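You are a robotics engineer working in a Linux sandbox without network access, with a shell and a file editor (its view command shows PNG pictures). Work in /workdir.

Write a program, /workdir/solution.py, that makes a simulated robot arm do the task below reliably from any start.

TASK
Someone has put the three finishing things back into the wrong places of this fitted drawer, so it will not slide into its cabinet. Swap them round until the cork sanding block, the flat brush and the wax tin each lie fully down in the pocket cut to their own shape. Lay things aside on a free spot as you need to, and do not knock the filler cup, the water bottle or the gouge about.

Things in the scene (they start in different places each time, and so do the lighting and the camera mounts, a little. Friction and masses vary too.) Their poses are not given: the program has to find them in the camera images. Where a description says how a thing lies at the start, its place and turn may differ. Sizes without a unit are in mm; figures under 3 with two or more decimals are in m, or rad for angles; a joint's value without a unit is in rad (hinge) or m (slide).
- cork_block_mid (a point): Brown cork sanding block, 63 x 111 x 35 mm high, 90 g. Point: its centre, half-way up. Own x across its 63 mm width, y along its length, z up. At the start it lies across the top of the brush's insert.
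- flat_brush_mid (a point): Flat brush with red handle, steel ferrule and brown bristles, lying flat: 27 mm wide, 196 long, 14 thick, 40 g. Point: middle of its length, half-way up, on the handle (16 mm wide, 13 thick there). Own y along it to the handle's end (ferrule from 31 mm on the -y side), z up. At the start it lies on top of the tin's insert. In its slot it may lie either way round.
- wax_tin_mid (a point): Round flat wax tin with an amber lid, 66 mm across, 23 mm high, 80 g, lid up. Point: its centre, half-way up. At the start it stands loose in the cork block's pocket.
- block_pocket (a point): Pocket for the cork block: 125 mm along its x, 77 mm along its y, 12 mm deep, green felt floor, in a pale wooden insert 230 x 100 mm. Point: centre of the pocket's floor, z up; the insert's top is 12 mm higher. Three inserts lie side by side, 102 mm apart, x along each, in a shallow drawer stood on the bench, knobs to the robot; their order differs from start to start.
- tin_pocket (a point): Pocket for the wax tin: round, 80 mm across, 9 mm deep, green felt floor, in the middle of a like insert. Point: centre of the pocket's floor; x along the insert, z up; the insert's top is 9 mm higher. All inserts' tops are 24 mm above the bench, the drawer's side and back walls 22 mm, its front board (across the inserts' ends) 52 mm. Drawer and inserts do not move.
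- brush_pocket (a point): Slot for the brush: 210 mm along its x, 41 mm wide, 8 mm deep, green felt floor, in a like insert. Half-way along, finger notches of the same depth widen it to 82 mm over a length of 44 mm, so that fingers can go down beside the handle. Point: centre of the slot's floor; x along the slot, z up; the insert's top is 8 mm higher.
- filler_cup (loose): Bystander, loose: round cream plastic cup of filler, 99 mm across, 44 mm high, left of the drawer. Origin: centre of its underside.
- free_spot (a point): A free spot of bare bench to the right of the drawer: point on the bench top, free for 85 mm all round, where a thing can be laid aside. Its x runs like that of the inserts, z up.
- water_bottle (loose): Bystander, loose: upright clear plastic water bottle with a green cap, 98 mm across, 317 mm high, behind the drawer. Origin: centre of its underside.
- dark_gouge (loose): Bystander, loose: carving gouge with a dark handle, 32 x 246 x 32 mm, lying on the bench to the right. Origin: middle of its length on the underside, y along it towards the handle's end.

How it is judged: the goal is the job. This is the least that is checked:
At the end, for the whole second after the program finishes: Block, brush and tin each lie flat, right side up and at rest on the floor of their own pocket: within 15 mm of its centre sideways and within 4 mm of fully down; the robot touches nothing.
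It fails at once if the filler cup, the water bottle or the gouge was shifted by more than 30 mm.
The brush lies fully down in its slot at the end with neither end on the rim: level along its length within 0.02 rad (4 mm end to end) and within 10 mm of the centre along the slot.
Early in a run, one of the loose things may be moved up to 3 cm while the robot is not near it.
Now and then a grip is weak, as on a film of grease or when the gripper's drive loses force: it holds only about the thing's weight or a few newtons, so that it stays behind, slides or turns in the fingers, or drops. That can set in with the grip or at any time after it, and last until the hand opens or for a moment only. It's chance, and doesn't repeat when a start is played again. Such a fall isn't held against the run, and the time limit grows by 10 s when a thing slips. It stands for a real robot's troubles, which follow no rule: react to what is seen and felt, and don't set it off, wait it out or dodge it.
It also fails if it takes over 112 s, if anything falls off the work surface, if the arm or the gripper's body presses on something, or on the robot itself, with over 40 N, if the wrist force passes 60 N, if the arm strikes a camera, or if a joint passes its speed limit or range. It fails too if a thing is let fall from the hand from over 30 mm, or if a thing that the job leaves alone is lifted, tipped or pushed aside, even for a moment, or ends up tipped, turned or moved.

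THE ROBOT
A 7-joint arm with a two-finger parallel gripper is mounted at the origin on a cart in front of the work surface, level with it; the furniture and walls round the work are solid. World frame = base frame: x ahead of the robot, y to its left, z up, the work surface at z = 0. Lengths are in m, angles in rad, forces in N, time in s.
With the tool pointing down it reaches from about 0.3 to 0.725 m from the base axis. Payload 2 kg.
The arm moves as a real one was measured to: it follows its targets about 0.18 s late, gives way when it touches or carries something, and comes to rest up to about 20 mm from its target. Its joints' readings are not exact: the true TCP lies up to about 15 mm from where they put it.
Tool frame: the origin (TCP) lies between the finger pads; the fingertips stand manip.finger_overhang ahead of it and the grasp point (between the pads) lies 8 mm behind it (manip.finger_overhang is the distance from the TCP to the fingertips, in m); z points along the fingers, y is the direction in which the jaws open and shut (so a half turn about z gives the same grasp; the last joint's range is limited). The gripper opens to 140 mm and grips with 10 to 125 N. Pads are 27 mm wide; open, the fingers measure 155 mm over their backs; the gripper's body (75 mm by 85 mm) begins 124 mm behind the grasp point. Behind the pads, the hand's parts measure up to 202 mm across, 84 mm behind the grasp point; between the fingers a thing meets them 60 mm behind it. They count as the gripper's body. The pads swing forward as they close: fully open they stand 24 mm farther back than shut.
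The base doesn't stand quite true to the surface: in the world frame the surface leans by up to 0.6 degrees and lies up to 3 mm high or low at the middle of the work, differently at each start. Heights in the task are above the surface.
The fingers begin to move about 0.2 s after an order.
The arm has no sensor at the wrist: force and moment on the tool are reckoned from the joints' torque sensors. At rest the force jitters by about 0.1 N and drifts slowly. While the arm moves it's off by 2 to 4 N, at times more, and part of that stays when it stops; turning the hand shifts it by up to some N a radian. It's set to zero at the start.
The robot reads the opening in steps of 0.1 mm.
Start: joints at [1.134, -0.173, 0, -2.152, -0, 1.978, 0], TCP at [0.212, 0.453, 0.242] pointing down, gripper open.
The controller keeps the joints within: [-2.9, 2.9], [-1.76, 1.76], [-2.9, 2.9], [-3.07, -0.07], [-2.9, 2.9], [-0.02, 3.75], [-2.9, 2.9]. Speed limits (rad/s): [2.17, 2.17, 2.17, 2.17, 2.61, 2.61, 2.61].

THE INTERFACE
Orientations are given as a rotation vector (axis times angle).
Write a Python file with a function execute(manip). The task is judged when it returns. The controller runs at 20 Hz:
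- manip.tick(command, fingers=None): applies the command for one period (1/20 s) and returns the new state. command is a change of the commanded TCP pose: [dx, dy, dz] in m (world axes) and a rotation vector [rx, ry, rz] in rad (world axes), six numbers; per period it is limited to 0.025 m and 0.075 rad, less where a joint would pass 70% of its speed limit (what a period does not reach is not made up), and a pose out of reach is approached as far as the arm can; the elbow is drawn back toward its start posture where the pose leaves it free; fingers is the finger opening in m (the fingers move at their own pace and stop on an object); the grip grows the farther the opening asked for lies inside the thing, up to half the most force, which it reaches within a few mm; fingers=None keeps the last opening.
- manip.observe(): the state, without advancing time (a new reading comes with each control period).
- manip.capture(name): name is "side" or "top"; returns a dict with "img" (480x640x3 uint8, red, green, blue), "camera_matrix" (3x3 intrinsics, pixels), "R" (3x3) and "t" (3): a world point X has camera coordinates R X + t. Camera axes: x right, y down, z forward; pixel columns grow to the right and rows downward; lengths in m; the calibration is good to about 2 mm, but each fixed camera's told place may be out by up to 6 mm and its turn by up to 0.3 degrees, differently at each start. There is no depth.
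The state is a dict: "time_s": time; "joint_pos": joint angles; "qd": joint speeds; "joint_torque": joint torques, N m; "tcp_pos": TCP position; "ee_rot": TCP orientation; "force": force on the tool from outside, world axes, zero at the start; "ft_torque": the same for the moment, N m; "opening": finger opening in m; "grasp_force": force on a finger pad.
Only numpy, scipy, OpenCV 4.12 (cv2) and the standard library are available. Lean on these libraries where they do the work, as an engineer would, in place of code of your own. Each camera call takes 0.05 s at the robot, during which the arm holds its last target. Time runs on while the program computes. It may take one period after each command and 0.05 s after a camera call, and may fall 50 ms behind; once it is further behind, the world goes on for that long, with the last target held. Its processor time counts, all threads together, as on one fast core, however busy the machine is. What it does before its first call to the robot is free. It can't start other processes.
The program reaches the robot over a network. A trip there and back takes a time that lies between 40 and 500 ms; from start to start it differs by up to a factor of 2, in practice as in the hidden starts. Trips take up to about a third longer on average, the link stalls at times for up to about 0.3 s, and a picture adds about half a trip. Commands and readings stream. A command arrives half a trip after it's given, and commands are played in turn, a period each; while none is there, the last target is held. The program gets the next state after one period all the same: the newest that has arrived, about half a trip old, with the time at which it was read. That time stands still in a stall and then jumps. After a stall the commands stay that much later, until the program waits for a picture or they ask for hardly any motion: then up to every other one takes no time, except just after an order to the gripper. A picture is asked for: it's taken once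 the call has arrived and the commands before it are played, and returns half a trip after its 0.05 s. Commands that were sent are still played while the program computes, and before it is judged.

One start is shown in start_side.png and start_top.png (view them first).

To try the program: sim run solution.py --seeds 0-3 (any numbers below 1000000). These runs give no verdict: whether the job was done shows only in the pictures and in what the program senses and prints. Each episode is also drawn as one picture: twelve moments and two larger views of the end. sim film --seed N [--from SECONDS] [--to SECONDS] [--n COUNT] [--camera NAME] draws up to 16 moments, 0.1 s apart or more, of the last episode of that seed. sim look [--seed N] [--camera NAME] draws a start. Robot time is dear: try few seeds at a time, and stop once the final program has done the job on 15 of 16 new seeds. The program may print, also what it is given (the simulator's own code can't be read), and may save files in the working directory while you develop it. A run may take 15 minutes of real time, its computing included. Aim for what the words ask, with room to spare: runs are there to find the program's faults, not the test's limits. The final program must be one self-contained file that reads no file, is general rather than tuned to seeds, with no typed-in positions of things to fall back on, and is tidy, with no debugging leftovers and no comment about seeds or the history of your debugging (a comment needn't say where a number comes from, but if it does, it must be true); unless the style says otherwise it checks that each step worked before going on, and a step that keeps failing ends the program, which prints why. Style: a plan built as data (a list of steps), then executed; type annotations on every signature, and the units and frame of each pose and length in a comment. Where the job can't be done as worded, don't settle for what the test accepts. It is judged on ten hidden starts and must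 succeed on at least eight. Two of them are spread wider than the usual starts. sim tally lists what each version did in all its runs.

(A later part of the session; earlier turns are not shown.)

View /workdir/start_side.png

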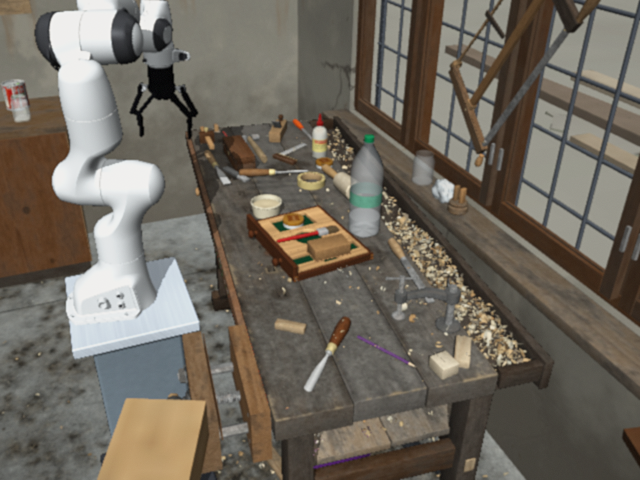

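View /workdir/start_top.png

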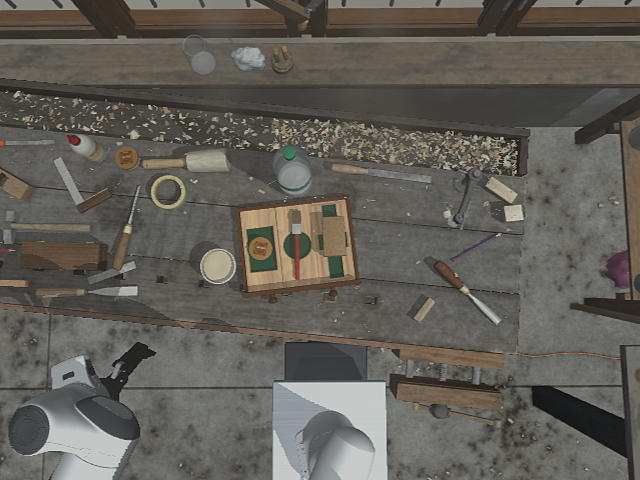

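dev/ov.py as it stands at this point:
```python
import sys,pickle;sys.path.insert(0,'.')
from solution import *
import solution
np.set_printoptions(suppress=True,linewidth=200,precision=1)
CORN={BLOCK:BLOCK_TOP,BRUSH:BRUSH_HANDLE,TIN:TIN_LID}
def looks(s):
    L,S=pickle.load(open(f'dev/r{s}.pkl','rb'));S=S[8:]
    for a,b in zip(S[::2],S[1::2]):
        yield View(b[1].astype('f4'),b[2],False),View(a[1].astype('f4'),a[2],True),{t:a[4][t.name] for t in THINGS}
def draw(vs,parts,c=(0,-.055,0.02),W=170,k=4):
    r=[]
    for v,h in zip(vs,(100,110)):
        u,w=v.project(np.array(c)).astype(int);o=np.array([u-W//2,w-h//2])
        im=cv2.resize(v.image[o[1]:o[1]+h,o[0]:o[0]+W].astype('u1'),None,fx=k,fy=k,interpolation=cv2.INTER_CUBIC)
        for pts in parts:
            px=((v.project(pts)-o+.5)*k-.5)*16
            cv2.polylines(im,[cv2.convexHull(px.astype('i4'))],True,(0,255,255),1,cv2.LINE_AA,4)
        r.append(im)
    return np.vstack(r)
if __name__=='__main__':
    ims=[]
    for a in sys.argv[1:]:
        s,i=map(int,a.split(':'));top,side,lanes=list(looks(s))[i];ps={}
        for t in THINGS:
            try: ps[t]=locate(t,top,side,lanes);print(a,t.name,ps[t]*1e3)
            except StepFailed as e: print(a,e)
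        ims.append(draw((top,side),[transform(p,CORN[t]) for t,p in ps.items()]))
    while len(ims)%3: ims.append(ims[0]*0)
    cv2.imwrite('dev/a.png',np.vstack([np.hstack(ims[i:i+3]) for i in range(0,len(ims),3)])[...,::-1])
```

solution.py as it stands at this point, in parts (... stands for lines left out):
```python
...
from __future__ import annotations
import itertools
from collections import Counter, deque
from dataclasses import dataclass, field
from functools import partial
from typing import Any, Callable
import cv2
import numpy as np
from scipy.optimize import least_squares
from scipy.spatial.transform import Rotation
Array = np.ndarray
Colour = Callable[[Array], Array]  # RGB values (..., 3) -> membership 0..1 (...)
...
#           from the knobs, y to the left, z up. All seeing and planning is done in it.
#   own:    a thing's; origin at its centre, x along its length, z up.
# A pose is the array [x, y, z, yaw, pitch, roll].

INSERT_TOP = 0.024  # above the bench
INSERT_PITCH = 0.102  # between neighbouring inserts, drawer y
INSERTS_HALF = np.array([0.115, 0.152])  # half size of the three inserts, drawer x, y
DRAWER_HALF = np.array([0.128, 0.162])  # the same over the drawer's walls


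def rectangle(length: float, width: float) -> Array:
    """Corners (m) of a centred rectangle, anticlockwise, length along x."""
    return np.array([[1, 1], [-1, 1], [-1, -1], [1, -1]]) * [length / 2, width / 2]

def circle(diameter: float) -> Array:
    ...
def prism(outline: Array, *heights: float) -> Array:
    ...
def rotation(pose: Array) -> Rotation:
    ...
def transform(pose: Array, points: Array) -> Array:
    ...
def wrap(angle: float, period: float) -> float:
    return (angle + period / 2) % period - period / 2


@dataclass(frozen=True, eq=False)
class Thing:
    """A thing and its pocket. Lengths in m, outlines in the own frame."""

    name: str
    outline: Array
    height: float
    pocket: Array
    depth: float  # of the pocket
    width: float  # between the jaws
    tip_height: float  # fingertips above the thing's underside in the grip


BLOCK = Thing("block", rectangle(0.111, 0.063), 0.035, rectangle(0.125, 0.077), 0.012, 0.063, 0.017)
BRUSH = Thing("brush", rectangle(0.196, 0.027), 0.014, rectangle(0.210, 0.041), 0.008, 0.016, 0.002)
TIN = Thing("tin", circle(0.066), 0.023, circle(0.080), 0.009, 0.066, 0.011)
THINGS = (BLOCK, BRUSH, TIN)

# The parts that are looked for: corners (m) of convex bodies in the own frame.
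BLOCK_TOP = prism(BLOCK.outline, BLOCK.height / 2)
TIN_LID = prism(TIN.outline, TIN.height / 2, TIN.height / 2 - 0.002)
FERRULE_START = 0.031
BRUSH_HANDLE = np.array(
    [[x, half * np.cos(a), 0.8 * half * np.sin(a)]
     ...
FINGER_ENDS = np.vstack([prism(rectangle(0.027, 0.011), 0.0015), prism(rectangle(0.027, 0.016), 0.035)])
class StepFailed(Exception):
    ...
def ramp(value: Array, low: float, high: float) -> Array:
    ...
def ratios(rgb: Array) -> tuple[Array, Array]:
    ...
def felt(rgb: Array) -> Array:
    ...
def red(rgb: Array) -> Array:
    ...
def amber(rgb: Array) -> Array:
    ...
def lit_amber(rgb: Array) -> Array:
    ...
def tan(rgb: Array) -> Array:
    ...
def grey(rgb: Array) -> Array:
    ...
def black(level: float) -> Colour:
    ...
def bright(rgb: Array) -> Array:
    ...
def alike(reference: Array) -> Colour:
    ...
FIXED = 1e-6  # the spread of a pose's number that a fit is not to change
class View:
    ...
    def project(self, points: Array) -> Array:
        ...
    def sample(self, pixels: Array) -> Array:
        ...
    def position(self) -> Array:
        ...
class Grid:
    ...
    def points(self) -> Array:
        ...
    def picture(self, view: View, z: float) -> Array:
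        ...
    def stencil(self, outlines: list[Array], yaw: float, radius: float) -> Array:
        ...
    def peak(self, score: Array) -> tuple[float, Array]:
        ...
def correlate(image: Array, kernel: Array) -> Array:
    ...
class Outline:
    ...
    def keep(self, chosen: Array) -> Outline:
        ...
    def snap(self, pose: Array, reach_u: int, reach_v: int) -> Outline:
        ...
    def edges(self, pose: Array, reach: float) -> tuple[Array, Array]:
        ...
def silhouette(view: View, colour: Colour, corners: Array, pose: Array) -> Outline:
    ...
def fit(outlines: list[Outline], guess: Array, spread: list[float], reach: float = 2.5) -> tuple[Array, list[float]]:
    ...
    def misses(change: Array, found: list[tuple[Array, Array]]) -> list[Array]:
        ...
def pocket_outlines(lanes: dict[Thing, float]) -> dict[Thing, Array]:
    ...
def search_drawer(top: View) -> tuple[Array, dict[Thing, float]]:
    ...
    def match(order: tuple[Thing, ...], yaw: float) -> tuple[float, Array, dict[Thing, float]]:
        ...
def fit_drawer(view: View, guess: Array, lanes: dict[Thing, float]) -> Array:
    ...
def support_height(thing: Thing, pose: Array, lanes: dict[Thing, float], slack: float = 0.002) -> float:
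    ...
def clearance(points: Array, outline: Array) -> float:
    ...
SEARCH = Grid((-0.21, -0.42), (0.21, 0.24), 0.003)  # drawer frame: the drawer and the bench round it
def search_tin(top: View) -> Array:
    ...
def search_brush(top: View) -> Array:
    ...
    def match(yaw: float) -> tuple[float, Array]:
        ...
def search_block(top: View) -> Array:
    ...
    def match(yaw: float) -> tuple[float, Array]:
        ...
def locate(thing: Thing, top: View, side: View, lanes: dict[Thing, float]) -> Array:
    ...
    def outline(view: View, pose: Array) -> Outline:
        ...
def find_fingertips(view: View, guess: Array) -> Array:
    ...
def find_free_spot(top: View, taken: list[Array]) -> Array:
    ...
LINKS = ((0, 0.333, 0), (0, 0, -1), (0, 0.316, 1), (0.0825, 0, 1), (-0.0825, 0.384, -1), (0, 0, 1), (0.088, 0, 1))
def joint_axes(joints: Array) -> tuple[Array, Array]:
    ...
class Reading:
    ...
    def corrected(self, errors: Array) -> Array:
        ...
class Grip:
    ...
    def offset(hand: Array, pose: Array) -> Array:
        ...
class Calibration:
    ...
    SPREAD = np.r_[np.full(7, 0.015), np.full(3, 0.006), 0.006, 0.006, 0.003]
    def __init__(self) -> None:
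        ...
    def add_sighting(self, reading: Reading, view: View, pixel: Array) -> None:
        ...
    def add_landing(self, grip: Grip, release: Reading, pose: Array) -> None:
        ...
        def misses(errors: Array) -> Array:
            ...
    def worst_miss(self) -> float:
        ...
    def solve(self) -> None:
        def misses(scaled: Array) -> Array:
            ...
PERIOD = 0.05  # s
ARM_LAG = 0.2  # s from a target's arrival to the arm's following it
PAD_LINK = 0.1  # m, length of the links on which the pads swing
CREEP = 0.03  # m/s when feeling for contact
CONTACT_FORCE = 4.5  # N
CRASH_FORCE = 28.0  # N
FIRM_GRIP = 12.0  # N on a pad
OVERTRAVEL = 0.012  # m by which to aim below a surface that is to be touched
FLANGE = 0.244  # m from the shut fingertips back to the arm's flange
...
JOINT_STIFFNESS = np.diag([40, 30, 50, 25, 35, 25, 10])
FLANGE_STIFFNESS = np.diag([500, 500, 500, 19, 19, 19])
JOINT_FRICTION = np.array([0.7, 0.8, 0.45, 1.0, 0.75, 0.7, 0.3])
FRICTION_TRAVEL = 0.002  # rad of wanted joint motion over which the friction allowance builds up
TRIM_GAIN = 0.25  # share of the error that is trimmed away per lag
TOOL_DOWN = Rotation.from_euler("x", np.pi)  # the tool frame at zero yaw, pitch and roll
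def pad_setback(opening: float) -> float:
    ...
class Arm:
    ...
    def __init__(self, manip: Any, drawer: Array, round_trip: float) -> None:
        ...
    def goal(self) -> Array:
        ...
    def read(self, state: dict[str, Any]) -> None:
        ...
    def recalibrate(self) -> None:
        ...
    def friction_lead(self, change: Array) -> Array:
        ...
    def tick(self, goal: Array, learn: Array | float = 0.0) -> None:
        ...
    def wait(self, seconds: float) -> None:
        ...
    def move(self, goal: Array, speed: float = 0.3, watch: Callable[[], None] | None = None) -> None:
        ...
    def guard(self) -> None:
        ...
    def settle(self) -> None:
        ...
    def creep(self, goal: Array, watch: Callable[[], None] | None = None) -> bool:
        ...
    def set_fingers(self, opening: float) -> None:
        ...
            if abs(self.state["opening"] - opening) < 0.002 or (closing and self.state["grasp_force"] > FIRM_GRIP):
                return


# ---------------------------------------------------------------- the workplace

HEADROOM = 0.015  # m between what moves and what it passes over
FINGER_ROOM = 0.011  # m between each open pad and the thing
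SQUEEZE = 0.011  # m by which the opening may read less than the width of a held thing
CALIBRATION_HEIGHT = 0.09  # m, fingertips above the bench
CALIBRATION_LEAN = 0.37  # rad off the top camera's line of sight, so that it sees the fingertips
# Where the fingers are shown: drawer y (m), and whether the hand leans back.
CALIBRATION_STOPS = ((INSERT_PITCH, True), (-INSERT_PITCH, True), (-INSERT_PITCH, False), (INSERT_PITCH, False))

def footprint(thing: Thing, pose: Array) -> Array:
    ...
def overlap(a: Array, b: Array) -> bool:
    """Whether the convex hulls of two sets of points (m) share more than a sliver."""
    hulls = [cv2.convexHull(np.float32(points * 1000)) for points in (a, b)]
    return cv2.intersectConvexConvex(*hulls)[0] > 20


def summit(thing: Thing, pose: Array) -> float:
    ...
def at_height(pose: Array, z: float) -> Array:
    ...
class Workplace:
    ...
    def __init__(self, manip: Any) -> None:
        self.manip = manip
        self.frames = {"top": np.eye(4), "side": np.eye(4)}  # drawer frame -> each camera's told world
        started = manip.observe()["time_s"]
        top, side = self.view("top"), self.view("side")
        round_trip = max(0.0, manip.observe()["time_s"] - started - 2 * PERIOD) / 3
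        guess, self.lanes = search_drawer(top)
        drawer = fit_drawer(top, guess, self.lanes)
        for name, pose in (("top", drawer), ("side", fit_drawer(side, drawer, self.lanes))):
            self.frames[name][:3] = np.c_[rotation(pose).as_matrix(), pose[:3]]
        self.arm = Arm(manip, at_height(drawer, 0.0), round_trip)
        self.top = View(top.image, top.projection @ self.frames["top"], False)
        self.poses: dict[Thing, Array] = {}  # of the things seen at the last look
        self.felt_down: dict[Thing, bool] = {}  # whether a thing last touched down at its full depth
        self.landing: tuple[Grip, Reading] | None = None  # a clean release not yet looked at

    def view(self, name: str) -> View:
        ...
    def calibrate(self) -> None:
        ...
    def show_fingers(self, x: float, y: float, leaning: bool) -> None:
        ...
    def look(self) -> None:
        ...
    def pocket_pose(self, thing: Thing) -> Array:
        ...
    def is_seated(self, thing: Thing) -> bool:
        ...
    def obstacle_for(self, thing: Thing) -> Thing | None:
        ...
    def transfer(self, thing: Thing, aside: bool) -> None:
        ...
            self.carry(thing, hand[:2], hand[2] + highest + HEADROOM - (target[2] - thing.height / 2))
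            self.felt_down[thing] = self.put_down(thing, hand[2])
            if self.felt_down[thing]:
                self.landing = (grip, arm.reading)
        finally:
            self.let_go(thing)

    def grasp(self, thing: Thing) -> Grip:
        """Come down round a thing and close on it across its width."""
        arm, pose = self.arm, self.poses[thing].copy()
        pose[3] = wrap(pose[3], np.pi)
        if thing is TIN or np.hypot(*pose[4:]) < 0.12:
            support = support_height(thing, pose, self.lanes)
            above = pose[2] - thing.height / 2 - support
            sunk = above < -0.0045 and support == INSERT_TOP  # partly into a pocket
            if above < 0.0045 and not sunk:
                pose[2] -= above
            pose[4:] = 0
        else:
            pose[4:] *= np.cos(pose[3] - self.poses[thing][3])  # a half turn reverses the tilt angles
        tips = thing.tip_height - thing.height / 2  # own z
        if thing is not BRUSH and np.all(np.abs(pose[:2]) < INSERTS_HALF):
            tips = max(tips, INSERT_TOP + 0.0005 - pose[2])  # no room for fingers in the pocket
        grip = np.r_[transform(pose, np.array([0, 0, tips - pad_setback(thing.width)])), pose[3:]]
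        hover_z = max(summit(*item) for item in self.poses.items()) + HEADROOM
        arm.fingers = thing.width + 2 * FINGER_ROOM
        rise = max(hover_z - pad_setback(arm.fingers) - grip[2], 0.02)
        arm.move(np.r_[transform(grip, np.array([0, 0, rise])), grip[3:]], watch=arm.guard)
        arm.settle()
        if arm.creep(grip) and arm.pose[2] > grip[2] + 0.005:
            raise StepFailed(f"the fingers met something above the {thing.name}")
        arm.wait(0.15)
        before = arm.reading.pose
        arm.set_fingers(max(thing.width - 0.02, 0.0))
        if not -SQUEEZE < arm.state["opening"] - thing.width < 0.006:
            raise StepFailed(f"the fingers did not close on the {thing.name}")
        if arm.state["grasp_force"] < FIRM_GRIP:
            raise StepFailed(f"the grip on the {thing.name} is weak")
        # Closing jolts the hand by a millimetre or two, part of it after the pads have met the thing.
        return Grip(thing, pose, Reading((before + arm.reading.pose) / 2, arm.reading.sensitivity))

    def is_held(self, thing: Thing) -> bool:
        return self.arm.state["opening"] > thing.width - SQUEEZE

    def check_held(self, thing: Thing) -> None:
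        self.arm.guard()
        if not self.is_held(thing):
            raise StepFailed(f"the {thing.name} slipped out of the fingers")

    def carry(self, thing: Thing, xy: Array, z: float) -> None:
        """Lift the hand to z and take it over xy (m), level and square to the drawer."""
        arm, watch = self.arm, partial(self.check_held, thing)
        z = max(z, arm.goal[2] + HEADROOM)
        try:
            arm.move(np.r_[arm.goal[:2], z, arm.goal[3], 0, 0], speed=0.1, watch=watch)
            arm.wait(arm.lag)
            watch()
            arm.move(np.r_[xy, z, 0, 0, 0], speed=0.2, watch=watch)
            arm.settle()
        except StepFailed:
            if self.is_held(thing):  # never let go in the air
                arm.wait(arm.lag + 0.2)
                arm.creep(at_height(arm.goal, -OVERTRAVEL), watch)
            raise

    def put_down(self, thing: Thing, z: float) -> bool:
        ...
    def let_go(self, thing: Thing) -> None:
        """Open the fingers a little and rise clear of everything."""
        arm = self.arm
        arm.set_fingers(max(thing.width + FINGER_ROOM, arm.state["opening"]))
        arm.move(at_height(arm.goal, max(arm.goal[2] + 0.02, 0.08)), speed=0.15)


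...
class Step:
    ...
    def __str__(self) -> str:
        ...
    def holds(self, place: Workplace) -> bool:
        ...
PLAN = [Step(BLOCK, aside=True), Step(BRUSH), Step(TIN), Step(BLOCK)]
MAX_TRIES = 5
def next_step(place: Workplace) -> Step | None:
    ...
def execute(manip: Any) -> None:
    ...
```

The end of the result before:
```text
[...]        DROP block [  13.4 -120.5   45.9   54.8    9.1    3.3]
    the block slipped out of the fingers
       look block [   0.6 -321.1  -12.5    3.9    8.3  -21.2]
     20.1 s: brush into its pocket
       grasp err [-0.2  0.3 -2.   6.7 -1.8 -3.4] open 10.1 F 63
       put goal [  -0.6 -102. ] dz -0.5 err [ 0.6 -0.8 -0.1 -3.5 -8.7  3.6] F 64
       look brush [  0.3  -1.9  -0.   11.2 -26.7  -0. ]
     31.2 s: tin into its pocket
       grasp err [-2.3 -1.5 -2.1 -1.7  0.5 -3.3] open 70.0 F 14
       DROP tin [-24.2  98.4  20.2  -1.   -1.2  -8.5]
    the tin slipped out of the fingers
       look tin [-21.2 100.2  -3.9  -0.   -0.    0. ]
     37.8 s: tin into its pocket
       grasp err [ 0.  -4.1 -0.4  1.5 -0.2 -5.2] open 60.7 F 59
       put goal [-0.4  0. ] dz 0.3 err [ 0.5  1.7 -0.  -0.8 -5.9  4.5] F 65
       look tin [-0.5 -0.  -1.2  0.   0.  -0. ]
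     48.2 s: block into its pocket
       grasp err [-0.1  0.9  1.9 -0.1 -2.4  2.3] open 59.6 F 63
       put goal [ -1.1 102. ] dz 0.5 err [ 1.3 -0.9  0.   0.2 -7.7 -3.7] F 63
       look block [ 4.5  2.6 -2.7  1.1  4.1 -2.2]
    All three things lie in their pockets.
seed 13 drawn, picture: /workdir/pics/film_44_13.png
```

```bash
cd /workdir; cat > dev/sl.py <<'E'
import pickle,sys,numpy as np
for s,a,b in((14,37,39.6),(4,29.5,32.5),(4,50.3,53.2)):
    L,S=pickle.load(open(f'dev/r{s}.pkl','rb'));print(s,' '.join(f'[{l[2][2]*1e3:.0f} {l[5]*1e3:.0f} {l[6]:.0f}N]' for l in L if a<l[0]<b))
E
python3 dev/sl.py
```

```text
14 [40 88 0N] [40 88 0N] [40 88 0N] [38 88 0N] [37 88 0N] [35 88 0N] [33 88 0N] [32 88 0N] [30 88 0N] [28 88 0N] [27 88 0N] [26 88 0N] [24 88 0N] [23 88 0N] [22 88 0N] [21 88 0N] [21 88 0N] [20 88 0N] [20 88 0N] [20 88 0N] [21 88 0N] [21 88 0N] [21 88 0N] [21 88 0N] [21 88 0N] [21 87 0N] [21 76 0N] [21 64 8N] [23 60 66N] [23 60 66N] [22 60 66N] [22 60 67N] [21 62 29N] [21 63 14N] [21 63 12N] [21 63 12N] [22 63 12N] [22 63 11N] [24 63 10N] [27 63 7N] [30 60 4N] [36 46 0N] [40 46 0N] [44 46 0N] [47 46 0N] [49 46 0N] [50 46 0N] [50 46 0N] [50 46 0N] [50 46 0N] [50 47 0N] [50 58 0N]
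4 [60 38 0N] [60 38 0N] [60 38 0N] [59 38 0N] [58 38 0N] [57 38 0N] [56 38 0N] [55 38 0N] [53 38 0N] [52 38 0N] [50 38 0N] [48 38 0N] [47 38 0N] [45 38 0N] [44 38 0N] [42 38 0N] [41 38 0N] [39 38 0N] [38 38 0N] [36 38 0N] [35 38 0N] [33 38 0N] [32 38 0N] [30 38 0N] [29 38 0N] [28 38 0N] [27 38 0N] [27 38 0N] [27 38 0N] [27 38 0N] [27 38 0N] [27 38 0N] [27 38 0N] [27 38 0N] [27 38 0N] [27 38 0N] [27 38 0N] [27 30 0N] [27 16 0N] [27 10 63N] [27 10 63N] [27 10 64N] [27 10 64N] [27 10 63N] [27 14 13N] [27 14 4N] [28 14 3N] [29 14 2N] [31 12 1N] [34 3 0N] [37 0 0N] [40 0 0N] [42 0 0N] [43 0 0N] [44 0 0N] [44 0 0N] [44 0 0N] [44 1 0N] [44 10 0N] [44 22 0N]
4 [43 88 0N] [43 88 0N] [42 88 0N] [41 88 0N] [40 88 0N] [38 88 0N] [37 88 0N] [35 88 0N] [34 88 0N] [32 88 0N] [30 88 0N] [29 88 0N] [27 88 0N] [26 88 0N] [24 88 0N] [23 88 0N] [22 88 0N] [20 88 0N] [20 88 0N] [19 88 0N] [19 88 0N] [19 88 0N] [19 88 0N] [19 88 0N] [19 88 0N] [19 88 0N] [19 88 0N] [19 78 0N] [19 68 0N] [21 61 64N] [22 61 64N] [21 61 64N] [21 61 62N] [21 62 37N] [21 63 29N] [21 63 28N] [22 63 27N] [22 63 26N] [24 63 24N] [26 63 19N] [30 53 11N] [37 46 0N] [42 46 0N] [46 46 0N] [50 46 0N] [53 46 0N] [55 46 0N] [56 58 0N] [56 68 0N] [56 77 0N] [56 77 0N] [56 77 0N] [56 77 0N] [56 77 0N] [56 77 0N] [56 77 0N] [57 77 0N] [58 77 0N]
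```

```bash
cd /workdir; cat dev/ed.py - <<'E' | python3 -
R('''    tip_height: float  # fingertips above the thing's underside in the grip
''','''    tip_height: float  # fingertips above the thing's underside in the grip
    holds: tuple[tuple[float, float], ...]  # where it can be taken: own x and yaw, best first
''')
B("BLOCK = Thing(","THINGS =",'''BLOCK = Thing("block", rectangle(0.111, 0.063), 0.035, rectangle(0.125, 0.077), 0.012, 0.063, 0.017,
              tuple((x, 0.0) for x in (0.0, -0.02, 0.02, -0.035, 0.035)))
BRUSH = Thing("brush", rectangle(0.196, 0.027), 0.014, rectangle(0.210, 0.041), 0.008, 0.016, 0.002,
              tuple((x, 0.0) for x in (0.0, 0.012, -0.015, -0.03, -0.045)))
TIN = Thing("tin", circle(0.066), 0.023, circle(0.080), 0.009, 0.066, 0.011,
            tuple((0.0, yaw) for yaw in (0.0, 0.5, -0.5, 1.0, -1.0, 1.5)))
''')
R("DRAWER_HALF = ","NOTCHES = np.array([0.044, 0.082])  # size of the finger notches in the brush's slot, drawer x, y\nFINGER = np.array([0.027, 0.0075])  # width and thickness of a finger's end\nDRAWER_HALF = ")
R("FINGER_ROOM = 0.011  # m between each open pad and the thing","FINGER_ROOMS = (0.011, 0.005)  # m between each open pad and the thing: as a rule, and in a tight place")
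R("thing.width + FINGER_ROOM,","thing.width + 2 * FINGER_ROOMS[-1],")
B("    def grasp(self","        arm.move(np.r_[transform(grip",'''    def resting_pose(self, thing: Thing) -> Array:
        """A thing's seen pose, with height and tilt put right where it just lies flat."""
        pose = self.poses[thing].copy()
        if np.hypot(*pose[4:]) < 0.12:
            support = support_height(thing, pose, self.lanes)
            above = pose[2] - thing.height / 2 - support
            sunk = above < -0.0045 and support == INSERT_TOP  # partly into a pocket
            if above < 0.0045 and not sunk:
                pose[2] -= above
            pose[4:] = 0
        return pose

    def floor_under(self, area: Array, thing: Thing) -> float:
        """Height (m) of what a finger coming down on this area would meet, `thing` apart."""
        if not overlap(area, rectangle(*2 * DRAWER_HALF)):
            floor = 0.0
        elif clearance(area, rectangle(*NOTCHES) + [0, self.lanes[BRUSH]]) > 0:
            floor = INSERT_TOP - BRUSH.depth
        else:
            floor = INSERT_TOP
        return max([floor] + [summit(other, pose) for other, pose in self.poses.items()
                              if other is not thing and overlap(area, footprint(other, pose))])

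    def choose_hold(self, thing: Thing, pose: Array) -> tuple[tuple[int, float], Array]:
        """The hold (its rank and finger room) that gets deepest, and the hand's pose for it."""

        def rate(hold: tuple[int, float]) -> tuple[float, tuple[int, float], Array]:
            (x, yaw), room = thing.holds[hold[0]], hold[1]
            turn = rotation(pose) * Rotation.from_euler("z", yaw)
            if abs(turn.as_euler("ZYX")[0]) > np.pi / 2:
                turn = turn * Rotation.from_euler("z", np.pi)
            tips = np.r_[transform(pose, np.array([x, 0, thing.tip_height - thing.height / 2])), turn.as_euler("ZYX")]
            raised = 0.0
            for side in (-1, 1):
                # What a finger sweeps as it closes, with a little to spare.
                area = rectangle(FINGER[0], room + FINGER[1] + 0.002) + [0, side * (thing.width + room + FINGER[1] + 0.002) / 2]
                area = transform(tips, prism(area, 0))
                raised = max(raised, self.floor_under(area[:, :2], thing) + 0.0005 - area[:, 2].mean())
            cost = raised + 0.0008 * hold[0] + 0.003 * (room < FINGER_ROOMS[0]) + 0.01 * self.failed_holds[thing].count(hold)
            return cost, hold, np.r_[transform(tips, np.array([0, 0, raised - pad_setback(thing.width)])), tips[3:]]

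        return min(map(rate, itertools.product(range(len(thing.holds)), FINGER_ROOMS)), key=lambda rated: rated[0])[1:]

    def grasp(self, thing: Thing) -> Grip:
        """Come down round a thing and close on it across its width."""
        arm, pose = self.arm, self.resting_pose(thing)
        hold, grip = self.choose_hold(thing, pose)
        arm.fingers = thing.width + 2 * hold[1]
        hover_z = max(summit(*item) for item in self.poses.items()) + HEADROOM
        rise = max(hover_z - pad_setback(arm.fingers) - grip[2], 0.02)
        self.failed_holds[thing].append(hold)  # until the fingers are on the thing
''')
R('''        if arm.state["grasp_force"] < FIRM_GRIP:
            raise StepFailed(f"the grip on the {thing.name} is weak")
''','''        self.failed_holds[thing].clear()
        self.check_firm(thing)
''')
R('''    def carry(self''','''    def check_firm(self, thing: Thing) -> None:
        self.check_held(thing)
        if self.arm.state["grasp_force"] < FIRM_GRIP:
            raise StepFailed(f"the grip on the {thing.name} is weak")

    def carry(self''')
R('''            arm.wait(arm.lag)
            watch()
''','''            arm.wait(arm.lag)
            self.check_firm(thing)
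''')
R("        self.landing: tuple","        self.failed_holds: dict[Thing, list[tuple[int, float]]] = {thing: [] for thing in THINGS}\n        self.landing: tuple")
R("return cv2.intersectConvexConvex(*hulls)[0] > 20","return cv2.intersectConvexConvex(*hulls)[0] > 4")
R("if arm.creep(grip) and arm.pose[2] > grip[2] + 0.005:","if arm.creep(grip) and arm.pose[2] > grip[2] + 0.4 * (thing.height - thing.tip_height):")
W()
E
sed -n '/def transfer/,/def resting_pose/p;/def grasp/,/^# ---/p' solution.py
cat > dev/t5.py <<'E'
from ov import *
for s in list(range(2,17)):
  for i,(t,v,l) in enumerate(looks(s)):
    w=Workplace.__new__(Workplace);w.lanes=l;w.poses={};w.failed_holds={x:[] for x in THINGS}
    for x in THINGS:
        try:w.poses[x]=locate(x,t,v,l)
        except StepFailed: pass
    o=[]
    for x in w.poses:
        p=w.resting_pose(x);h,g=w.choose_hold(x,p);o.append(f'{x.name} {h} z{(g[2]+pad_setback(x.width))*1e3:.1f}')
    if i<2 or s in(2,4,16,13):print(s,i,o)
E
python3 dev/t5.py
```

```text
    def transfer(self, thing: Thing, aside: bool) -> None:
        """Take a thing to its pocket or to a free spot; the hand ends up open and clear."""
        if thing not in self.poses:
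            raise StepFailed(f"the {thing.name} cannot be found")
        arm = self.arm
        others = {other: pose for other, pose in self.poses.items() if other is not thing}
        target = self.pocket_pose(thing)
        if aside:
            spot = find_free_spot(self.top, [footprint(*item) for item in others.items()])
            target = np.r_[spot, thing.height / 2, 0, 0, 0]
        path = np.vstack([footprint(thing, self.poses[thing]), footprint(thing, target)])
        highest = max([INSERT_TOP] + [summit(*item) for item in others.items() if overlap(path, footprint(*item))])
        self.felt_down[thing] = False
        try:
            grip = self.grasp(thing)
            # Where the hand has to be for the thing to be at its target; the jaws centre it in y.
            hand = target[:3] + grip.offset(grip.reading.corrected(arm.calibration.errors), grip.seen) * [1, 0, 1]
            self.carry(thing, hand[:2], hand[2] + highest + HEADROOM - (target[2] - thing.height / 2))
            self.felt_down[thing] = self.put_down(thing, hand[2])
            if self.felt_down[thing]:
                self.landing = (grip, arm.reading)
        finally:
            self.let_go(thing)

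    def resting_pose(self, thing: Thing) -> Array:
    def grasp(self, thing: Thing) -> Grip:
        """Come down round a thing and close on it across its width."""
        arm, pose = self.arm, self.resting_pose(thing)
        hold, grip = self.choose_hold(thing, pose)
        arm.fingers = thing.width + 2 * hold[1]
        hover_z = max(summit(*item) for item in self.poses.items()) + HEADROOM
        rise = max(hover_z - pad_setback(arm.fingers) - grip[2], 0.02)
        self.failed_holds[thing].append(hold)  # until the fingers are on the thing
        arm.move(np.r_[transform(grip, np.array([0, 0, rise])), grip[3:]], watch=arm.guard)
        arm.settle()
        if arm.creep(grip) and arm.pose[2] > grip[2] + 0.4 * (thing.height - thing.tip_height):
            raise StepFailed(f"the fingers met something above the {thing.name}")
        arm.wait(0.15)
        before = arm.reading.pose
        arm.set_fingers(max(thing.width - 0.02, 0.0))
        if not -SQUEEZE < arm.state["opening"] - thing.width < 0.006:
            raise StepFailed(f"the fingers did not close on the {thing.name}")
        self.failed_holds[thing].clear()
        self.check_firm(thing)
        # Closing jolts the hand by a millimetre or two, part of it after the pads have met the thing.
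        return Grip(thing, pose, Reading((before + arm.reading.pose) / 2, arm.reading.sensitivity))

    def is_held(self, thing: Thing) -> bool:
        return self.arm.state["opening"] > thing.width - SQUEEZE

    def check_held(self, thing: Thing) -> None:
        self.arm.guard()
        if not self.is_held(thing):
            raise StepFailed(f"the {thing.name} slipped out of the fingers")

    def check_firm(self, thing: Thing) -> None:
        self.check_held(thing)
        if self.arm.state["grasp_force"] < FIRM_GRIP:
            raise StepFailed(f"the grip on the {thing.name} is weak")

    def carry(self, thing: Thing, xy: Array, z: float) -> None:
        """Lift the hand to z and take it over xy (m), level and square to the drawer."""
        arm, watch = self.arm, partial(self.check_held, thing)
        z = max(z, arm.goal[2] + HEADROOM)
        try:
            arm.move(np.r_[arm.goal[:2], z, arm.goal[3], 0, 0], speed=0.1, watch=watch)
            arm.wait(arm.lag)
            self.check_firm(thing)
            arm.move(np.r_[xy, z, 0, 0, 0], speed=0.2, watch=watch)
            arm.settle()
        except StepFailed:
            if self.is_held(thing):  # never let go in the air
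                arm.wait(arm.lag + 0.2)
                arm.creep(at_height(arm.goal, -OVERTRAVEL), watch)
            raise

    def put_down(self, thing: Thing, z: float) -> bool:
        """Lower the held thing until it rests; True if the hand is then at about height z (m)."""
        arm = self.arm
        if not arm.creep(at_height(arm.goal, z - OVERTRAVEL), partial(self.check_held, thing)):
            raise StepFailed(f"the {thing.name} met nothing to rest on")
        return abs(arm.pose[2] - z) < thing.depth / 2

    def let_go(self, thing: Thing) -> None:
        """Open the fingers a little and rise clear of everything."""
        arm = self.arm
        arm.set_fingers(max(thing.width + 2 * FINGER_ROOMS[-1], arm.state["opening"]))
        arm.move(at_height(arm.goal, max(arm.goal[2] + 0.02, 0.08)), speed=0.15)


# ---------------------------------------------------------------- the plan
2 0 ['block (0, 0.011) z41.0', 'brush (0, 0.011) z26.0', 'tin (0, 0.011) z24.5']
2 1 ['block (0, 0.011) z50.2', 'brush (0, 0.011) z26.0']
2 2 ['block (0, 0.011) z17.0', 'brush (0, 0.011) z26.0', 'tin (0, 0.011) z24.5']
2 3 ['block (0, 0.011) z17.0', 'brush (2, 0.011) z26.0', 'tin (3, 0.011) z24.5']
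2 4 ['block (0, 0.011) z17.0', 'brush (2, 0.011) z26.0', 'tin (3, 0.011) z24.5']
2 5 ['block (0, 0.011) z17.0', 'brush (2, 0.011) z26.0', 'tin (3, 0.011) z24.5']
2 6 ['block (0, 0.011) z17.0', 'brush (2, 0.011) z26.0', 'tin (3, 0.011) z24.5']
2 7 ['block (0, 0.011) z17.0', 'brush (0, 0.011) z18.0', 'tin (0, 0.011) z24.5']
2 8 ['block (0, 0.011) z17.0', 'brush (0, 0.011) z18.0', 'tin (0, 0.011) z26.0']
2 9 ['block (0, 0.011) z29.0', 'brush (0, 0.011) z18.0', 'tin (0, 0.011) z26.0']
3 0 ['block (0, 0.011) z41.0', 'brush (0, 0.011) z26.0', 'tin (0, 0.011) z24.5']
3 1 ['block (0, 0.011) z17.0', 'brush (0, 0.011) z26.0', 'tin (0, 0.011) z24.5']
4 0 ['block (0, 0.011) z41.0', 'brush (0, 0.011) z26.0', 'tin (0, 0.011) z24.5']
4 1 ['block (0, 0.011) z17.0', 'brush (0, 0.011) z26.0', 'tin (0, 0.011) z24.5']
4 2 ['block (0, 0.011) z17.0', 'brush (0, 0.011) z26.0', 'tin (0, 0.011) z24.5']
4 3 ['block (0, 0.011) z17.0', 'brush (0, 0.011) z18.0', 'tin (0, 0.011) z24.5']
4 4 ['block (0, 0.011) z17.0', 'brush (0, 0.011) z18.0', 'tin (0, 0.011) z24.5']
4 5 ['block (0, 0.011) z17.0', 'brush (0, 0.011) z18.0', 'tin (0, 0.011) z36.7']
4 6 ['block (0, 0.011) z17.0', 'brush (0, 0.011) z18.0', 'tin (0, 0.011) z26.0']
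4 7 ['block (0, 0.011) z29.0', 'brush (0, 0.011) z18.0', 'tin (0, 0.011) z26.0']
5 0 ['block (0, 0.011) z41.0', 'brush (0, 0.011) z26.0', 'tin (0, 0.011) z24.5']
5 1 ['block (0, 0.011) z17.0', 'brush (0, 0.011) z26.0', 'tin (0, 0.011) z24.5']
6 0 ['block (0, 0.011) z41.0', 'brush (0, 0.011) z26.0', 'tin (0, 0.011) z24.5']
6 1 ['block (0, 0.011) z17.0', 'brush (0, 0.011) z26.0', 'tin (0, 0.011) z24.5']
7 0 ['block (0, 0.011) z41.0', 'brush (0, 0.011) z26.0', 'tin (0, 0.011) z24.5']
7 1 ['block (0, 0.011) z17.0', 'brush (0, 0.011) z26.0', 'tin (0, 0.011) z24.5']
8 0 ['block (0, 0.011) z41.0', 'brush (0, 0.011) z26.0', 'tin (0, 0.011) z24.5']
8 1 ['block (0, 0.011) z17.0', 'brush (0, 0.011) z26.0', 'tin (0, 0.011) z24.5']
9 0 ['block (0, 0.011) z41.0', 'brush (0, 0.011) z26.0', 'tin (0, 0.011) z24.5']
9 1 ['block (0, 0.011) z17.0', 'brush (0, 0.011) z26.0', 'tin (0, 0.011) z24.5']
10 0 ['block (0, 0.011) z41.0', 'brush (0, 0.011) z26.0', 'tin (0, 0.011) z24.5']
10 1 ['block (0, 0.011) z17.0', 'brush (0, 0.011) z26.0', 'tin (0, 0.011) z24.5']
11 0 ['block (0, 0.011) z41.0', 'brush (0, 0.011) z26.0', 'tin (0, 0.011) z24.5']
11 1 ['block (0, 0.011) z17.0', 'brush (0, 0.011) z26.0', 'tin (0, 0.011) z24.5']
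12 0 ['block (0, 0.011) z41.0', 'brush (0, 0.011) z26.0', 'tin (0, 0.011) z24.5']
12 1 ['block (0, 0.011) z17.0', 'brush (0, 0.011) z26.0', 'tin (0, 0.011) z24.5']
13 0 ['block (0, 0.011) z41.0', 'brush (0, 0.011) z26.0', 'tin (0, 0.011) z24.5']
13 1 ['block (0, 0.011) z17.0', 'brush (0, 0.011) z26.0', 'tin (0, 0.011) z24.5']
13 2 ['block (0, 0.011) z17.0', 'brush (0, 0.011) z18.0', 'tin (0, 0.011) z24.5']
13 3 ['block (0, 0.011) z17.0', 'brush (0, 0.011) z18.0', 'tin (0, 0.011) z24.5']
13 4 ['block (0, 0.011) z17.0', 'brush (0, 0.011) z18.0', 'tin (0, 0.011) z26.0']
13 5 ['block (0, 0.011) z29.0', 'brush (0, 0.011) z18.0', 'tin (0, 0.011) z26.0']
14 0 ['block (0, 0.011) z41.0', 'brush (0, 0.011) z26.0', 'tin (0, 0.011) z24.5']
14 1 ['block (0, 0.011) z17.0', 'brush (0, 0.011) z26.0', 'tin (0, 0.011) z24.5']
15 0 ['block (0, 0.011) z41.0', 'brush (0, 0.011) z26.0', 'tin (0, 0.011) z24.5']
15 1 ['block (0, 0.011) z17.0', 'brush (0, 0.011) z26.0', 'tin (0, 0.011) z24.5']
16 0 ['block (0, 0.011) z41.0', 'brush (0, 0.011) z26.0', 'tin (0, 0.011) z24.5']
16 1 ['block (0, 0.011) z17.0', 'brush (0, 0.011) z26.0', 'tin (0, 0.011) z24.5']
16 2 ['block (0, 0.011) z17.0', 'brush (0, 0.011) z19.7', 'tin (0, 0.011) z24.5']
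16 3 ['block (0, 0.011) z17.0', 'brush (0, 0.011) z18.0', 'tin (0, 0.011) z24.5']
16 4 ['block (0, 0.011) z17.0', 'brush (0, 0.011) z48.2', 'tin (0, 0.011) z35.0']
16 5 ['block (0, 0.011) z17.0', 'brush (0, 0.011) z18.0', 'tin (0, 0.011) z26.0']
16 6 ['block (0, 0.011) z29.0', 'brush (0, 0.011) z18.0', 'tin (0, 0.011) z26.0']
```

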